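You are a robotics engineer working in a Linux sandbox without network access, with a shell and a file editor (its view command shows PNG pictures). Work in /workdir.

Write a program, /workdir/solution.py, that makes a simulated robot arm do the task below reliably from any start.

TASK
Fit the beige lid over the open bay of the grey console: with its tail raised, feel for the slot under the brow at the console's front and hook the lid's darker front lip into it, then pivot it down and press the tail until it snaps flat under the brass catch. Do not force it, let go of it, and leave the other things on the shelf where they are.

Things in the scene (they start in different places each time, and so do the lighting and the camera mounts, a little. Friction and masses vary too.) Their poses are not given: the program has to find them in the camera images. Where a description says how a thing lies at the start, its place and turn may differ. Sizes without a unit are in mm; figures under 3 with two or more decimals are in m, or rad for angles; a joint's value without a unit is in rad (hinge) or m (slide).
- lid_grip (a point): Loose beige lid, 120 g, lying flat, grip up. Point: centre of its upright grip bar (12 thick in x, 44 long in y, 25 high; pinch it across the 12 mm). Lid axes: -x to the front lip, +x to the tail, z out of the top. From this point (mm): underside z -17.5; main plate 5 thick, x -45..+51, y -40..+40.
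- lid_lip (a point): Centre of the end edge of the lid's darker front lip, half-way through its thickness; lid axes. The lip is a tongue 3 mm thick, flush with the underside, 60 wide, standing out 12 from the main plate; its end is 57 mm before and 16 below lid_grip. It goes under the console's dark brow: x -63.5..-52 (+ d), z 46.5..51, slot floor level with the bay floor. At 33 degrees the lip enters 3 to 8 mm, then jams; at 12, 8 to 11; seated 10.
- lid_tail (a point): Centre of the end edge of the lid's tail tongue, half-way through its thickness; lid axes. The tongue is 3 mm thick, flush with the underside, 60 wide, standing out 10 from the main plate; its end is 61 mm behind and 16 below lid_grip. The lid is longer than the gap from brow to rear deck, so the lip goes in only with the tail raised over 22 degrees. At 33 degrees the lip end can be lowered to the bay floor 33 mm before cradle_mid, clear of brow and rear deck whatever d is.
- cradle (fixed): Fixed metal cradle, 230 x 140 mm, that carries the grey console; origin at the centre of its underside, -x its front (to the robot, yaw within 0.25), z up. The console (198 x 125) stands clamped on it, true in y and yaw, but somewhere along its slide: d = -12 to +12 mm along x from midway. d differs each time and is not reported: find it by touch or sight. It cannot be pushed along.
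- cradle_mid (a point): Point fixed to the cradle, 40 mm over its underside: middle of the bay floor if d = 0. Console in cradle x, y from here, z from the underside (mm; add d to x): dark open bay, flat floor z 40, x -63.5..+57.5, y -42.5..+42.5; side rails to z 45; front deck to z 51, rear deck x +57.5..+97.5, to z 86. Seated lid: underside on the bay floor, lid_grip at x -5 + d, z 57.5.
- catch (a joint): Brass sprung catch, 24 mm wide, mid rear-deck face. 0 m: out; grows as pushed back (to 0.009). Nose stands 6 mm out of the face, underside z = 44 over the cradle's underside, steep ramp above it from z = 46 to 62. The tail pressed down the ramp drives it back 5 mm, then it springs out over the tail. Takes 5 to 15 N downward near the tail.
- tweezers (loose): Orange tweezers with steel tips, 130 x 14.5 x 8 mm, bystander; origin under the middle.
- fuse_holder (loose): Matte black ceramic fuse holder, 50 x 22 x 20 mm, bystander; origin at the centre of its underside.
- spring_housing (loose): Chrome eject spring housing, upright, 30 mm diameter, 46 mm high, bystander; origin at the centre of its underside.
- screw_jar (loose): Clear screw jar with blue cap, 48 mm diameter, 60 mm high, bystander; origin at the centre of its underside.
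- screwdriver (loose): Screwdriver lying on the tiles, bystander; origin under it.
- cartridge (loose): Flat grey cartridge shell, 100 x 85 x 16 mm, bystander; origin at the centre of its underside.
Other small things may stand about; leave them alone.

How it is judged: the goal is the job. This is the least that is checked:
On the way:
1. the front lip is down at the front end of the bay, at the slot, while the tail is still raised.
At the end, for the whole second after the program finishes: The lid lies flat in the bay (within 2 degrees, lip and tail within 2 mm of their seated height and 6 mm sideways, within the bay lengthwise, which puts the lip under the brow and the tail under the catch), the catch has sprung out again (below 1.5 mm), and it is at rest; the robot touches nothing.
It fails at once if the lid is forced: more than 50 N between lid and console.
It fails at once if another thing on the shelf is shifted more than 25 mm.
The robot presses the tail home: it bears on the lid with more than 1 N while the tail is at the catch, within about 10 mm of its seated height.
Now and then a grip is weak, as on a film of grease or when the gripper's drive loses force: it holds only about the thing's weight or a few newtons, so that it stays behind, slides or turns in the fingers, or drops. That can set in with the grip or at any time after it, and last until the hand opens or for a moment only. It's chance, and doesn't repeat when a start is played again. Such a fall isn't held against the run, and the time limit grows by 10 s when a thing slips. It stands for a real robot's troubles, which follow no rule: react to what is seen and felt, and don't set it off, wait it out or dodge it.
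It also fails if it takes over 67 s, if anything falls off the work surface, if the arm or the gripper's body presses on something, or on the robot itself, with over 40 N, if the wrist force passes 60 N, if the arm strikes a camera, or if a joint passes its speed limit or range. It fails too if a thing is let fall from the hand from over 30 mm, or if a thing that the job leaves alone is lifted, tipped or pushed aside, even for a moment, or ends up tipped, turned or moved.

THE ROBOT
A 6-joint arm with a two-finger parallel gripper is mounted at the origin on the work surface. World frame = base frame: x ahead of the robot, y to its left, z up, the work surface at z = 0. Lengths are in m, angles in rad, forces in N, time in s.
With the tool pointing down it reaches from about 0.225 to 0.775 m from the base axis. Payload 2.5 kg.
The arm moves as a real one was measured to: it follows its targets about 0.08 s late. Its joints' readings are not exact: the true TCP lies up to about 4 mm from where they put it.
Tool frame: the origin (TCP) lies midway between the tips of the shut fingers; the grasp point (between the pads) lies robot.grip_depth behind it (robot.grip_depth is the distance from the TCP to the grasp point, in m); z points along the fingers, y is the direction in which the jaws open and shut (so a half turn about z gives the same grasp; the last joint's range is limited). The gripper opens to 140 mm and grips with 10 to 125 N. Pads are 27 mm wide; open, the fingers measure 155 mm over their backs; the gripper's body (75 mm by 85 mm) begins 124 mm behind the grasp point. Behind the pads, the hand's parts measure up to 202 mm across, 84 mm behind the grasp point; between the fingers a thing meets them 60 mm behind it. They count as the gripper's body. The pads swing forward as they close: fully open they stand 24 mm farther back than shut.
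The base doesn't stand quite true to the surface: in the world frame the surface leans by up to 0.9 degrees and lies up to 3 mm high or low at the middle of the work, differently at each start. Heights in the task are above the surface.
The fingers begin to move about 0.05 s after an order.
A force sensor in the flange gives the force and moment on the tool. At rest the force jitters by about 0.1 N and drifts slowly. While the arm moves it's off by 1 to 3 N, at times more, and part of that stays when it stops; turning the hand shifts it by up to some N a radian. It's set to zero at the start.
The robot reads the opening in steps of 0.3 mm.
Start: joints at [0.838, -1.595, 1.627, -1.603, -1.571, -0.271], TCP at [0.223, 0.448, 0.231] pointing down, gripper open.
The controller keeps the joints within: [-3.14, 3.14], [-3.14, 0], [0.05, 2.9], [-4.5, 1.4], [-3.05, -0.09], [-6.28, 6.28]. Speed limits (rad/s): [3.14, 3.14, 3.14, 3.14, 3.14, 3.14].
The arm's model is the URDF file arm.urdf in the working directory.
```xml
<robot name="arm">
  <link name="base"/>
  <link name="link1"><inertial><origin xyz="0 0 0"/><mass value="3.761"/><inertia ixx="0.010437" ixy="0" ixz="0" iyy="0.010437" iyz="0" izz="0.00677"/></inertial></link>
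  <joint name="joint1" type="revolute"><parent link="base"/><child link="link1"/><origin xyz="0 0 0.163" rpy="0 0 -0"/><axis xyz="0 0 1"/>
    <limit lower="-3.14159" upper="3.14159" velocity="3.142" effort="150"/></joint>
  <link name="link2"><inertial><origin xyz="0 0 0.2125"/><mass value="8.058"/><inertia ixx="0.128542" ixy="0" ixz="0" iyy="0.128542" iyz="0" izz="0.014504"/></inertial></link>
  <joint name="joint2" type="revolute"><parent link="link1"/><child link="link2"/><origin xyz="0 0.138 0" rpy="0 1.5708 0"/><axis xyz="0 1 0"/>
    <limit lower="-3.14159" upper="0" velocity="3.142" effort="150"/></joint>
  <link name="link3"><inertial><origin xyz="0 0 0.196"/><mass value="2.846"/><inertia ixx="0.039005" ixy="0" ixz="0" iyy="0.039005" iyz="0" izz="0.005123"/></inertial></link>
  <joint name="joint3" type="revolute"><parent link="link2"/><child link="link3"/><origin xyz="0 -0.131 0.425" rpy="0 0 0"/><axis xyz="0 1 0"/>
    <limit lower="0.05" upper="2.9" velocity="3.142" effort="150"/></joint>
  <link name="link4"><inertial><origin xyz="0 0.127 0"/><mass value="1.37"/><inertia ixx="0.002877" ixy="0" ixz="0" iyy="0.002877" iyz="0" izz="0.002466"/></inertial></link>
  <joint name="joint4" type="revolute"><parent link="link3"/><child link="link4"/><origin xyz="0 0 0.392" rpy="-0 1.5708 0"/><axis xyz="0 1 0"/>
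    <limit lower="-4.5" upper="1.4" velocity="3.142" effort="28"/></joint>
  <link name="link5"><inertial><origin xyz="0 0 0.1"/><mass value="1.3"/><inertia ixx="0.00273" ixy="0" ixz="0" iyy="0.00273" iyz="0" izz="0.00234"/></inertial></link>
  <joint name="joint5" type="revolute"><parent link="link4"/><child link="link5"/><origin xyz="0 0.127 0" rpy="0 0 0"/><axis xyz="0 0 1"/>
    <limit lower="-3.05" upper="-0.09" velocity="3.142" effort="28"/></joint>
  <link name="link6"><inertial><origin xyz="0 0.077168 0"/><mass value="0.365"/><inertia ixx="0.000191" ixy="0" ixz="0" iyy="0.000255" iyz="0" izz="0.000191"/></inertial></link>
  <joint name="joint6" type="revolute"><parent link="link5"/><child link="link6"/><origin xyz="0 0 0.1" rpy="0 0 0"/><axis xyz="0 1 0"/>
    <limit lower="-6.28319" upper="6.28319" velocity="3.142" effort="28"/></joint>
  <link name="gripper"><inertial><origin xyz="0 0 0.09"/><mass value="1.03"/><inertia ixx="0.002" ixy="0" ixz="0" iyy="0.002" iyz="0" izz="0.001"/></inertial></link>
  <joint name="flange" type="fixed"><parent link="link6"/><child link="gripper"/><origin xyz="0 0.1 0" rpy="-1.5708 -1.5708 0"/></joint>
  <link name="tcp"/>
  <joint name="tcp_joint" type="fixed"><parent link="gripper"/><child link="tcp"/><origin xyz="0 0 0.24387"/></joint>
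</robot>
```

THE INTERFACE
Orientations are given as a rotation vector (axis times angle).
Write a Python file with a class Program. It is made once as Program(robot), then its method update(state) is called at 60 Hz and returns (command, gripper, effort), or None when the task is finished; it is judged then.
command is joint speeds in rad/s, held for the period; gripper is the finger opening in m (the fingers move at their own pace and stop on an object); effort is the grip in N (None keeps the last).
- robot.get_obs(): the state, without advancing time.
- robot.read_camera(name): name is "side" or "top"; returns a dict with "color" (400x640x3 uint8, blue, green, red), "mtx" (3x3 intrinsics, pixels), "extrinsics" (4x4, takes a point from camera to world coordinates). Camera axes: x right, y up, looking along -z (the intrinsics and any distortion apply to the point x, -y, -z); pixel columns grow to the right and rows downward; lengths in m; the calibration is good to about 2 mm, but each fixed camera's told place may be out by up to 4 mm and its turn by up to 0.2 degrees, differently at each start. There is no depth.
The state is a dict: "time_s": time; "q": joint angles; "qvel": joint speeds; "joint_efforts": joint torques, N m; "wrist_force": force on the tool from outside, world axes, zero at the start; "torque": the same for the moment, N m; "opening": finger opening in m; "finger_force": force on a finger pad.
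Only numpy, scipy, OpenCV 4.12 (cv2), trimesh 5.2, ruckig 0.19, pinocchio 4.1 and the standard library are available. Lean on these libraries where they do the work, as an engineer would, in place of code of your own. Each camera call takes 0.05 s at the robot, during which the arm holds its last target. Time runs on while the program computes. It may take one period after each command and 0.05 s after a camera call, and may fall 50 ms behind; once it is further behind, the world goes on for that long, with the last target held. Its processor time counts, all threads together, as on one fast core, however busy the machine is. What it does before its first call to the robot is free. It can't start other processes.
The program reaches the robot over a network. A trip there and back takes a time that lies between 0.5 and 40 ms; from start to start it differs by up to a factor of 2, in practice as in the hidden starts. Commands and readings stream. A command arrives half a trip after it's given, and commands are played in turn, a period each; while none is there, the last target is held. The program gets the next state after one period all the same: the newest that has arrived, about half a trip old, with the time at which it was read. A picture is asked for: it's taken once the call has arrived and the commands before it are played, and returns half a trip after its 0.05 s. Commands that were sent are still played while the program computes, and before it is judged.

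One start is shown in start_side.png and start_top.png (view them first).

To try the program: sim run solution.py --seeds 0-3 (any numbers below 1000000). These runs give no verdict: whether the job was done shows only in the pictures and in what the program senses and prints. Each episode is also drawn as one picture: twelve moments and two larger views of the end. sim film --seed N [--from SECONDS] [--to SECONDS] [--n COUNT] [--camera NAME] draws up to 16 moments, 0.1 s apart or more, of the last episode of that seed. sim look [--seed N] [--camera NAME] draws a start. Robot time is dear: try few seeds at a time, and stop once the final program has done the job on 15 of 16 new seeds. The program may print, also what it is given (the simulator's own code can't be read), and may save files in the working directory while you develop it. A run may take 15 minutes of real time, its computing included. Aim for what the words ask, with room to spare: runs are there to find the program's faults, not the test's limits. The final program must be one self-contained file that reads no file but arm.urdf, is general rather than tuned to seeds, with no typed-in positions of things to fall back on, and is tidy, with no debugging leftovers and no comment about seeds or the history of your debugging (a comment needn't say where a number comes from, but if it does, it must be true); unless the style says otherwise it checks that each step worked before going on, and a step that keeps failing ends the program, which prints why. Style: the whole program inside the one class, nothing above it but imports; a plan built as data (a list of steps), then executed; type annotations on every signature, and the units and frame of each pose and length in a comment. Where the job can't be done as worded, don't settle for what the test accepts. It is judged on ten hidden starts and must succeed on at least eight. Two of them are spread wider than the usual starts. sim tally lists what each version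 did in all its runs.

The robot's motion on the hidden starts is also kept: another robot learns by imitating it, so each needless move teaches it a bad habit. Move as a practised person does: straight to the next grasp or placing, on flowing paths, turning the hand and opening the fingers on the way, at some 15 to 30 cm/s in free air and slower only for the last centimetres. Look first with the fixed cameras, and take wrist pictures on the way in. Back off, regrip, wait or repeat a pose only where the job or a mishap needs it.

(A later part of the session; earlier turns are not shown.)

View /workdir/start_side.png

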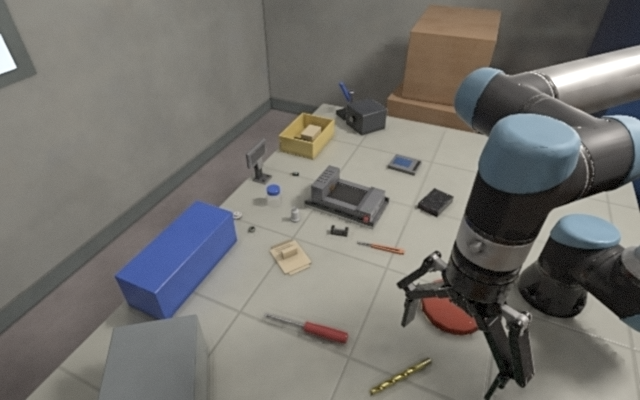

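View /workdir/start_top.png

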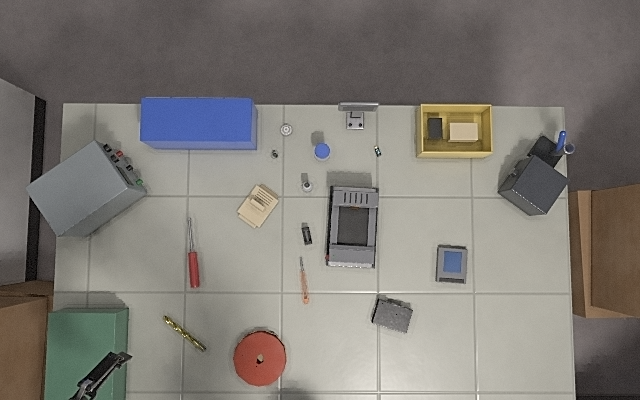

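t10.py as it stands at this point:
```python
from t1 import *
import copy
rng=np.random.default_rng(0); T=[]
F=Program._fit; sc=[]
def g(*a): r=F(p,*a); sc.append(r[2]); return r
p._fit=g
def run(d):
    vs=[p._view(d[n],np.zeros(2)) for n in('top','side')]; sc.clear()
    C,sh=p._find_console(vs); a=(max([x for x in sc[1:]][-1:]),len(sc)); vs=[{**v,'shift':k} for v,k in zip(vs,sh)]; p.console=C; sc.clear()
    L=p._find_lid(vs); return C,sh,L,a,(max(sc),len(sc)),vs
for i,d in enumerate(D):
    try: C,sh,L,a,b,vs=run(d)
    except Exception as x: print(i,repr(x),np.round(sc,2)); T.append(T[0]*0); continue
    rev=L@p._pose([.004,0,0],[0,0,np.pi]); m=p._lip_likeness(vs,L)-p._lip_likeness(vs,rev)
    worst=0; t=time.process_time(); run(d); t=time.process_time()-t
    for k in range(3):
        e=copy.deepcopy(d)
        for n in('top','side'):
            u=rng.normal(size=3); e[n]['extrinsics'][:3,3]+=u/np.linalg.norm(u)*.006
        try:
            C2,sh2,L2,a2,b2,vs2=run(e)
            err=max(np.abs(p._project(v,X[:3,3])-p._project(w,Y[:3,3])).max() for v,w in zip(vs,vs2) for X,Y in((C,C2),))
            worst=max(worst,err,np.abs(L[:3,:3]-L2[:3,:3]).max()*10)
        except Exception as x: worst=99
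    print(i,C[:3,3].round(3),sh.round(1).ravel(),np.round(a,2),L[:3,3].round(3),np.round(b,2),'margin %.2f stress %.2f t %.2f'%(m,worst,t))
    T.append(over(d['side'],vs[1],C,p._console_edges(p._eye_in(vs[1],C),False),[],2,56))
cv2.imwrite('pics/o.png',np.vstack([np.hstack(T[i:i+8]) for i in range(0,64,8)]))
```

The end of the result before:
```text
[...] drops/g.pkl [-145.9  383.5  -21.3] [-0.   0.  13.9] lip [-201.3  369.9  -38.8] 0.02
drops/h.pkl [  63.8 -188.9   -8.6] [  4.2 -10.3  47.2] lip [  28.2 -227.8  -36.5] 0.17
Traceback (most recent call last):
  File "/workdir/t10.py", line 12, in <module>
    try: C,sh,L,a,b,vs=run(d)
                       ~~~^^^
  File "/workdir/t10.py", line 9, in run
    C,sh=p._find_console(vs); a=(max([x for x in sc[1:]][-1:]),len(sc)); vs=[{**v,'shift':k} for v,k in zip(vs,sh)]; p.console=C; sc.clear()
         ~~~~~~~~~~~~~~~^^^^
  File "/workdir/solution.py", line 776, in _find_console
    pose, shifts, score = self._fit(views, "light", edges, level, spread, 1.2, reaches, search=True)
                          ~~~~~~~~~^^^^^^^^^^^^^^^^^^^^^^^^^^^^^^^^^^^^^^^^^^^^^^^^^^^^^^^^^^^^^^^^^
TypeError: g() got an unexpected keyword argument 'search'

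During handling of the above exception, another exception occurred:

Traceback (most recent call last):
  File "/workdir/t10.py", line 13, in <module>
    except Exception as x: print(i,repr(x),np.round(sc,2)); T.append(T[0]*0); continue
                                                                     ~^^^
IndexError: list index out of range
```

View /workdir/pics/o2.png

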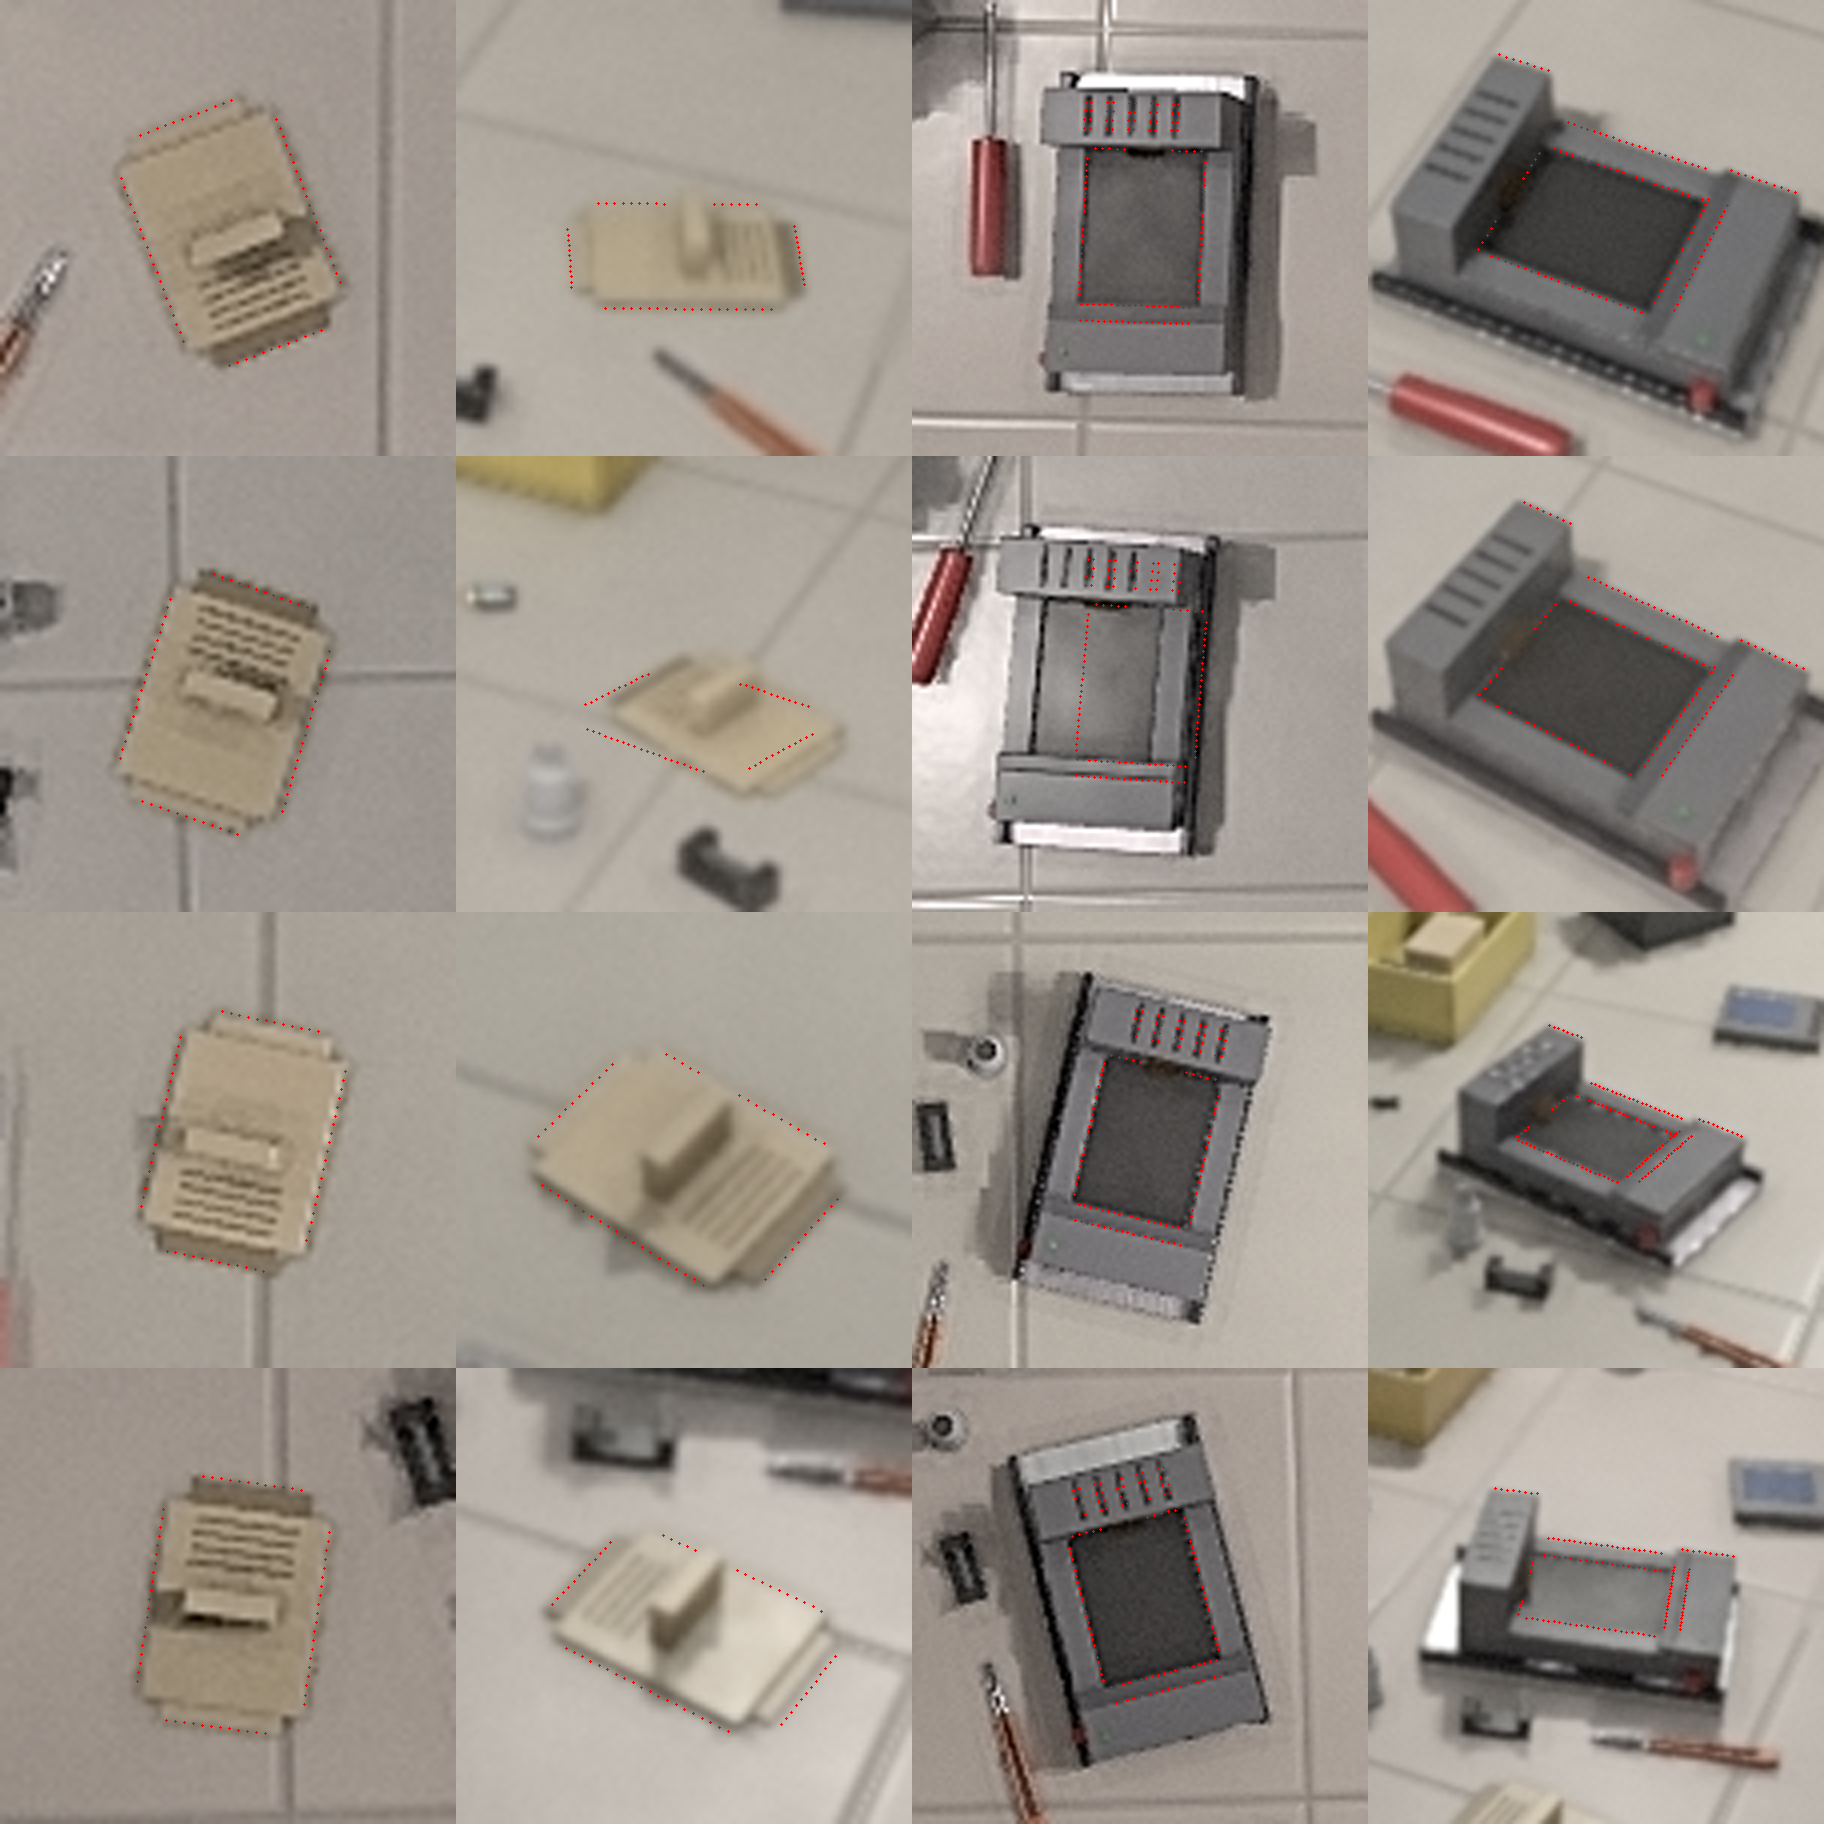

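```bash
cd /workdir; sed -i 's/def g(\*a): r=F(p,\*a)/def g(*a,**k): r=F(p,*a,**k)/; s/max(\[x for x in sc\[1:\]\]\[-1:\])/max(sc)/' t10.py; python3 t10.py
```

```text
0 [ 0.637 -0.251  0.04 ] [-0.3 -0.5  0.4  1.1] [0.96 2.  ] [0.591 0.221 0.021] [0.95 1.  ] margin 0.70 stress 0.10 t 0.10
1 [0.642 0.136 0.041] [-0.6  0.7 -0.3 -0.6] [0.86 2.  ] [ 0.674 -0.136  0.017] [0.9 1. ] margin 0.93 stress 0.09 t 0.10
2 [ 0.587 -0.279  0.038] [-0.   0.4 -0.6  1.1] [0.91 2.  ] [0.614 0.221 0.02 ] [0.96 1.  ] margin 0.70 stress 0.05 t 0.09
3 [ 0.526 -0.22   0.039] [ 0.  -0.1 -0.   0.8] [0.93 2.  ] [0.665 0.172 0.018] [1. 1.] margin 0.87 stress 0.10 t 0.09
4 [0.511 0.145 0.04 ] [-0.5  0.1 -0.2  0.7] [0.97 2.  ] [ 0.663 -0.188  0.014] [0.95 1.  ] margin 0.89 stress 0.20 t 0.12
5 [0.578 0.182 0.041] [-1.  -0.1  0.4 -0.2] [0.87 2.  ] [ 0.673 -0.129  0.017] [0.99 1.  ] margin 0.63 stress 0.06 t 0.09
6 [ 0.685 -0.134  0.039] [-0.1  0.2 -0.3  0.6] [0.93 2.  ] [0.567 0.248 0.019] [0.99 1.  ] margin 0.78 stress 0.13 t 0.08
7 [0.512 0.143 0.041] [-0.3  0.5 -0.3 -0.2] [0.85 2.  ] [ 0.552 -0.115  0.018] [0.97 1.  ] margin 0.77 stress 0.04 t 0.09
8 [0.564 0.188 0.041] [-0.4 -0.1  0.2  0.1] [0.86 2.  ] [ 0.632 -0.047  0.018] [0.99 1.  ] margin 0.62 stress 0.06 t 0.09
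9 [0.535 0.328 0.038] [ 0.5 -0.8  0.4  1.5] [0.89 2.  ] [ 0.595 -0.178  0.016] [0.97 1.  ] margin 0.72 stress 0.14 t 0.09
10 [ 0.548 -0.095  0.04 ] [ 0.1  1.3 -1.3  0.1] [0.91 2.  ] [0.512 0.092 0.017] [0.96 1.  ] margin 0.77 stress 0.11 t 0.09
11 [0.536 0.243 0.04 ] [ 0.1 -0.4  0.1  0.7] [0.85 2.  ] [ 0.616 -0.229  0.015] [0.93 1.  ] margin 0.71 stress 0.07 t 0.10
12 [0.62  0.218 0.04 ] [-0.3  0.2 -0.1 -0.1] [0.84 2.  ] [ 0.532 -0.242  0.021] [0.84 1.  ] margin 0.48 stress 0.15 t 0.10
13 [0.593 0.149 0.041] [-1.3 -1.   1.1 -0.1] [0.86 2.  ] [ 0.619 -0.264  0.016] [0.97 1.  ] margin 0.76 stress 0.12 t 0.09
14 [0.548 0.254 0.041] [ 0.1  0.5 -0.5 -0.1] [0.84 2.  ] [ 0.537 -0.127  0.02 ] [0.98 2.  ] margin 0.78 stress 0.17 t 0.11
15 [ 0.512 -0.141  0.039] [ 0.2 -0.5  0.2  1.2] [0.87 2.  ] [0.555 0.192 0.019] [0.95 1.  ] margin 0.66 stress 0.10 t 0.09
16 [ 0.649 -0.172  0.041] [-0.1  1.  -1.  -0.6] [0.85 2.  ] [0.584 0.187 0.017] [0.96 1.  ] margin 0.75 stress 0.07 t 0.09
17 [ 0.535 -0.253  0.041] [-0.8  0.8 -0.6 -0.7] [0.87 2.  ] [0.619 0.202 0.023] [0.93 1.  ] margin 0.73 stress 0.14 t 0.10
18 [0.585 0.253 0.039] [-0.1 -0.  -0.   0.6] [0.98 2.  ] [ 0.496 -0.292  0.015] [0.93 1.  ] margin 0.72 stress 0.07 t 0.12
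19 [ 0.601 -0.16   0.039] [-0.1 -0.  -0.   0.6] [0.77 2.  ] [0.523 0.296 0.018] [0.98 1.  ] margin 0.77 stress 0.07 t 0.10
20 [0.465 0.148 0.039] [ 0.2  0.8 -0.6  0.1] [0.89 2.  ] [ 0.587 -0.271  0.02 ] [0.97 2.  ] margin 0.54 stress 0.13 t 0.10
21 [0.613 0.269 0.041] [-0.8 -1.6  1.3  0.4] [0.89 2.  ] [ 0.56  -0.302  0.02 ] [0.98 1.  ] margin 0.63 stress 0.14 t 0.10
22 [ 0.634 -0.164  0.04 ] [ 0.1 -0.  -0.1  0.5] [0.9 2. ] [0.669 0.104 0.016] [0.97 1.  ] margin 0.83 stress 0.08 t 0.10
23 [0.533 0.163 0.041] [ 0.1 -0.3  0.1  0.2] [0.87 2.  ] [ 0.596 -0.141  0.02 ] [0.99 1.  ] margin 0.90 stress 0.06 t 0.09
24 [0.53  0.318 0.044] [-2.2  1.  -0.3 -1. ] [0.89 2.  ] [ 0.505 -0.131  0.016] [0.93 1.  ] margin 0.86 stress 0.14 t 0.09
25 [0.663 0.25  0.039] [ 0.4  1.  -0.9  0.4] [0.91 2.  ] [ 0.54  -0.305  0.019] [0.89 2.  ] margin 0.70 stress 0.12 t 0.11
26 [0.657 0.079 0.04 ] [-0.5 -0.2  0.4  0.3] [0.89 2.  ] [ 0.584 -0.175  0.015] [0.93 1.  ] margin 0.86 stress 0.13 t 0.09
27 [ 0.567 -0.319  0.041] [-0.2  0.2 -0.1 -0.2] [0.81 2.  ] [0.629 0.252 0.016] [0.9 1. ] margin 0.53 stress 0.13 t 0.09
28 [ 0.648 -0.149  0.041] [-0.2  0.2 -0.2 -0.3] [0.83 2.  ] [0.62  0.135 0.019] [0.94 1.  ] margin 0.59 stress 0.06 t 0.09
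29 [ 0.611 -0.157  0.041] [-0.   0.3 -0.3 -0.3] [0.81 2.  ] [0.545 0.26  0.014] [0.95 1.  ] margin 0.69 stress 9.14 t 0.08
30 [ 0.638 -0.181  0.04 ] [ 0.  -0.5  0.5  0.3] [0.92 2.  ] [0.591 0.124 0.014] [0.98 1.  ] margin 0.83 stress 0.08 t 0.10
31 [ 0.522 -0.118  0.04 ] [-0.5 -1.4  1.5  0.4] [0.91 2.  ] [0.491 0.135 0.018] [0.97 1.  ] margin 0.71 stress 0.06 t 0.10
32 [0.546 0.335 0.043] [-1.3  0.9 -0.4 -0.5] [0.86 2.  ] [ 0.643 -0.137  0.018] [0.98 1.  ] margin 0.74 stress 0.11 t 0.09
33 [ 0.529 -0.214  0.039] [ 0.4 -0.5  0.3  1.3] [0.87 2.  ] [0.5   0.242 0.015] [0.98 1.  ] margin 0.57 stress 0.07 t 0.08
34 [0.626 0.263 0.039] [-0.1 -0.1  0.   0.6] [0.92 2.  ] [ 0.634 -0.125  0.017] [0.98 1.  ] margin 0.81 stress 0.10 t 0.08
35 [ 0.499 -0.175  0.04 ] [ 0.1 -0.3  0.2  1.1] [0.95 2.  ] [0.449 0.137 0.02 ] [0.94 1.  ] margin 0.58 stress 0.05 t 0.08
36 [0.537 0.211 0.042] [-0.1  0.6 -0.5 -0.3] [0.84 2.  ] [ 0.544 -0.278  0.021] [0.98 1.  ] margin 0.66 stress 0.08 t 0.08
37 [ 0.535 -0.154  0.041] [-0.2 -0.6  0.7  0.1] [0.87 2.  ] [0.564 0.186 0.015] [0.99 1.  ] margin 0.76 stress 0.12 t 0.09
38 [ 0.575 -0.11   0.04 ] [ 0.   0.2 -0.1 -0.3] [0.94 2.  ] [0.473 0.315 0.013] [0.95 1.  ] margin 0.68 stress 0.10 t 0.08
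39 [ 0.501 -0.281  0.04 ] [ 0.1  0.2 -0.4  0.7] [0.82 2.  ] [0.518 0.226 0.021] [0.89 2.  ] margin 0.62 stress 0.11 t 0.09
40 [0.559 0.149 0.041] [ 0.1  0.9 -0.8  0. ] [0.98 2.  ] [ 0.523 -0.157  0.019] [0.98 1.  ] margin 0.79 stress 0.09 t 0.08
41 [ 0.549 -0.084  0.044] [-0.7  1.  -0.6 -1.9] [0.85 2.  ] [0.518 0.277 0.016] [0.99 1.  ] margin 0.76 stress 0.11 t 0.08
42 [0.508 0.279 0.042] [-0.6  0.7 -0.4 -0.2] [0.82 2.  ] [ 0.659 -0.22   0.015] [0.85 1.  ] margin 0.60 stress 0.18 t 0.08
43 [ 0.625 -0.327  0.042] [-0.6 -0.3  0.7 -0.7] [0.9 2. ] [0.472 0.235 0.018] [0.95 1.  ] margin 0.78 stress 0.09 t 0.08
44 [ 0.516 -0.166  0.04 ] [-0.2 -0.6  0.7 -0.4] [0.96 2.  ] [0.566 0.223 0.013] [0.97 1.  ] margin 0.75 stress 0.06 t 0.08
45 [0.586 0.261 0.039] [ 0.8 -0.4 -0.1  0.9] [0.92 2.  ] [ 0.531 -0.285  0.019] [0.97 1.  ] margin 0.85 stress 0.07 t 0.08
46 [0.563 0.117 0.039] [ 0.9  0.2 -0.4  0.5] [0.83 2.  ] [ 0.636 -0.234  0.02 ] [0.95 1.  ] margin 0.88 stress 0.10 t 0.08
47 [ 0.513 -0.284  0.041] [-0.5 -0.8  1.   0.2] [0.89 2.  ] [0.462 0.209 0.016] [0.98 1.  ] margin 0.76 stress 0.16 t 0.10
48 [ 0.502 -0.228  0.04 ] [ 0.  -0.   0.2  0.5] [0.93 8.  ] [0.646 0.225 0.011] [0.97 1.  ] margin 0.82 stress 0.03 t 0.18
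49 [ 0.604 -0.205  0.04 ] [ 0.1 -0.3  0.1  0.7] [0.87 2.  ] [0.605 0.268 0.019] [0.95 1.  ] margin 0.75 stress 0.09 t 0.08
50 [0.531 0.331 0.042] [-0.8 -0.2  0.2 -0.1] [0.88 2.  ] [ 0.562 -0.146  0.014] [0.86 1.  ] margin 0.71 stress 0.13 t 0.08
51 [0.531 0.333 0.04 ] [-0.5 -0.8  0.6  0.5] [0.97 2.  ] [ 0.636 -0.157  0.02 ] [0.97 1.  ] margin 0.63 stress 0.08 t 0.08
52 [ 0.597 -0.159  0.04 ] [-0.1  0.5 -0.5  0.2] [0.77 2.  ] [0.574 0.297 0.017] [0.98 1.  ] margin 0.85 stress 0.15 t 0.09
53 [ 0.551 -0.113  0.042] [-0.3 -0.1  0.3 -0.7] [0.83 2.  ] [0.508 0.11  0.018] [0.9 1. ] margin 0.69 stress 0.09 t 0.09
54 [ 0.606 -0.236  0.039] [ 0.1 -0.5  0.4  1.2] [0.98 2.  ] [0.523 0.162 0.018] [0.97 3.  ] margin 0.78 stress 0.10 t 0.11
55 [0.535 0.209 0.041] [-0.1  1.6 -1.2 -0.3] [0.93 2.  ] [ 0.672 -0.083  0.018] [0.98 1.  ] margin 0.94 stress 0.06 t 0.09
56 [ 0.542 -0.158  0.041] [-0.1 -0.4  0.3  0.4] [0.96 2.  ] [0.602 0.214 0.015] [0.94 1.  ] margin 0.89 stress 0.09 t 0.09
57 [0.614 0.075 0.042] [-1.   0.2  0.2 -0.8] [0.93 2.  ] [ 0.632 -0.236  0.017] [0.94 1.  ] margin 0.91 stress 0.07 t 0.08
58 [ 0.584 -0.094  0.038] [ 0.1  0.4 -0.6  1.1] [0.9 2. ] [0.573 0.172 0.017] [0.96 3.  ] margin 0.75 stress 0.12 t 0.11
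59 [0.496 0.19  0.04 ] [ 0.5 -0.7  0.4  0.7] [0.95 2.  ] [ 0.552 -0.237  0.021] [0.98 1.  ] margin 0.80 stress 0.07 t 0.08
60 [0.566 0.299 0.039] [-0.2 -0.9  0.7  1.1] [0.86 2.  ] [ 0.486 -0.324  0.015] [0.89 1.  ] margin 0.53 stress 0.05 t 0.09
61 [ 0.695 -0.151  0.04 ] [-0.6 -0.8  1.1  0.4] [0.98 2.  ] [0.626 0.257 0.017] [0.95 1.  ] margin 0.77 stress 0.06 t 0.12
62 [ 0.574 -0.11   0.041] [ 0.4  0.6 -0.7  0. ] [0.91 2.  ] [0.611 0.153 0.015] [0.98 1.  ] margin 0.83 stress 0.10 t 0.09
63 [ 0.708 -0.06   0.039] [ 0.3  0.4 -0.5  0.8] [0.96 2.  ] [0.557 0.16  0.017] [0.98 1.  ] margin 0.72 stress 0.10 t 0.09
```

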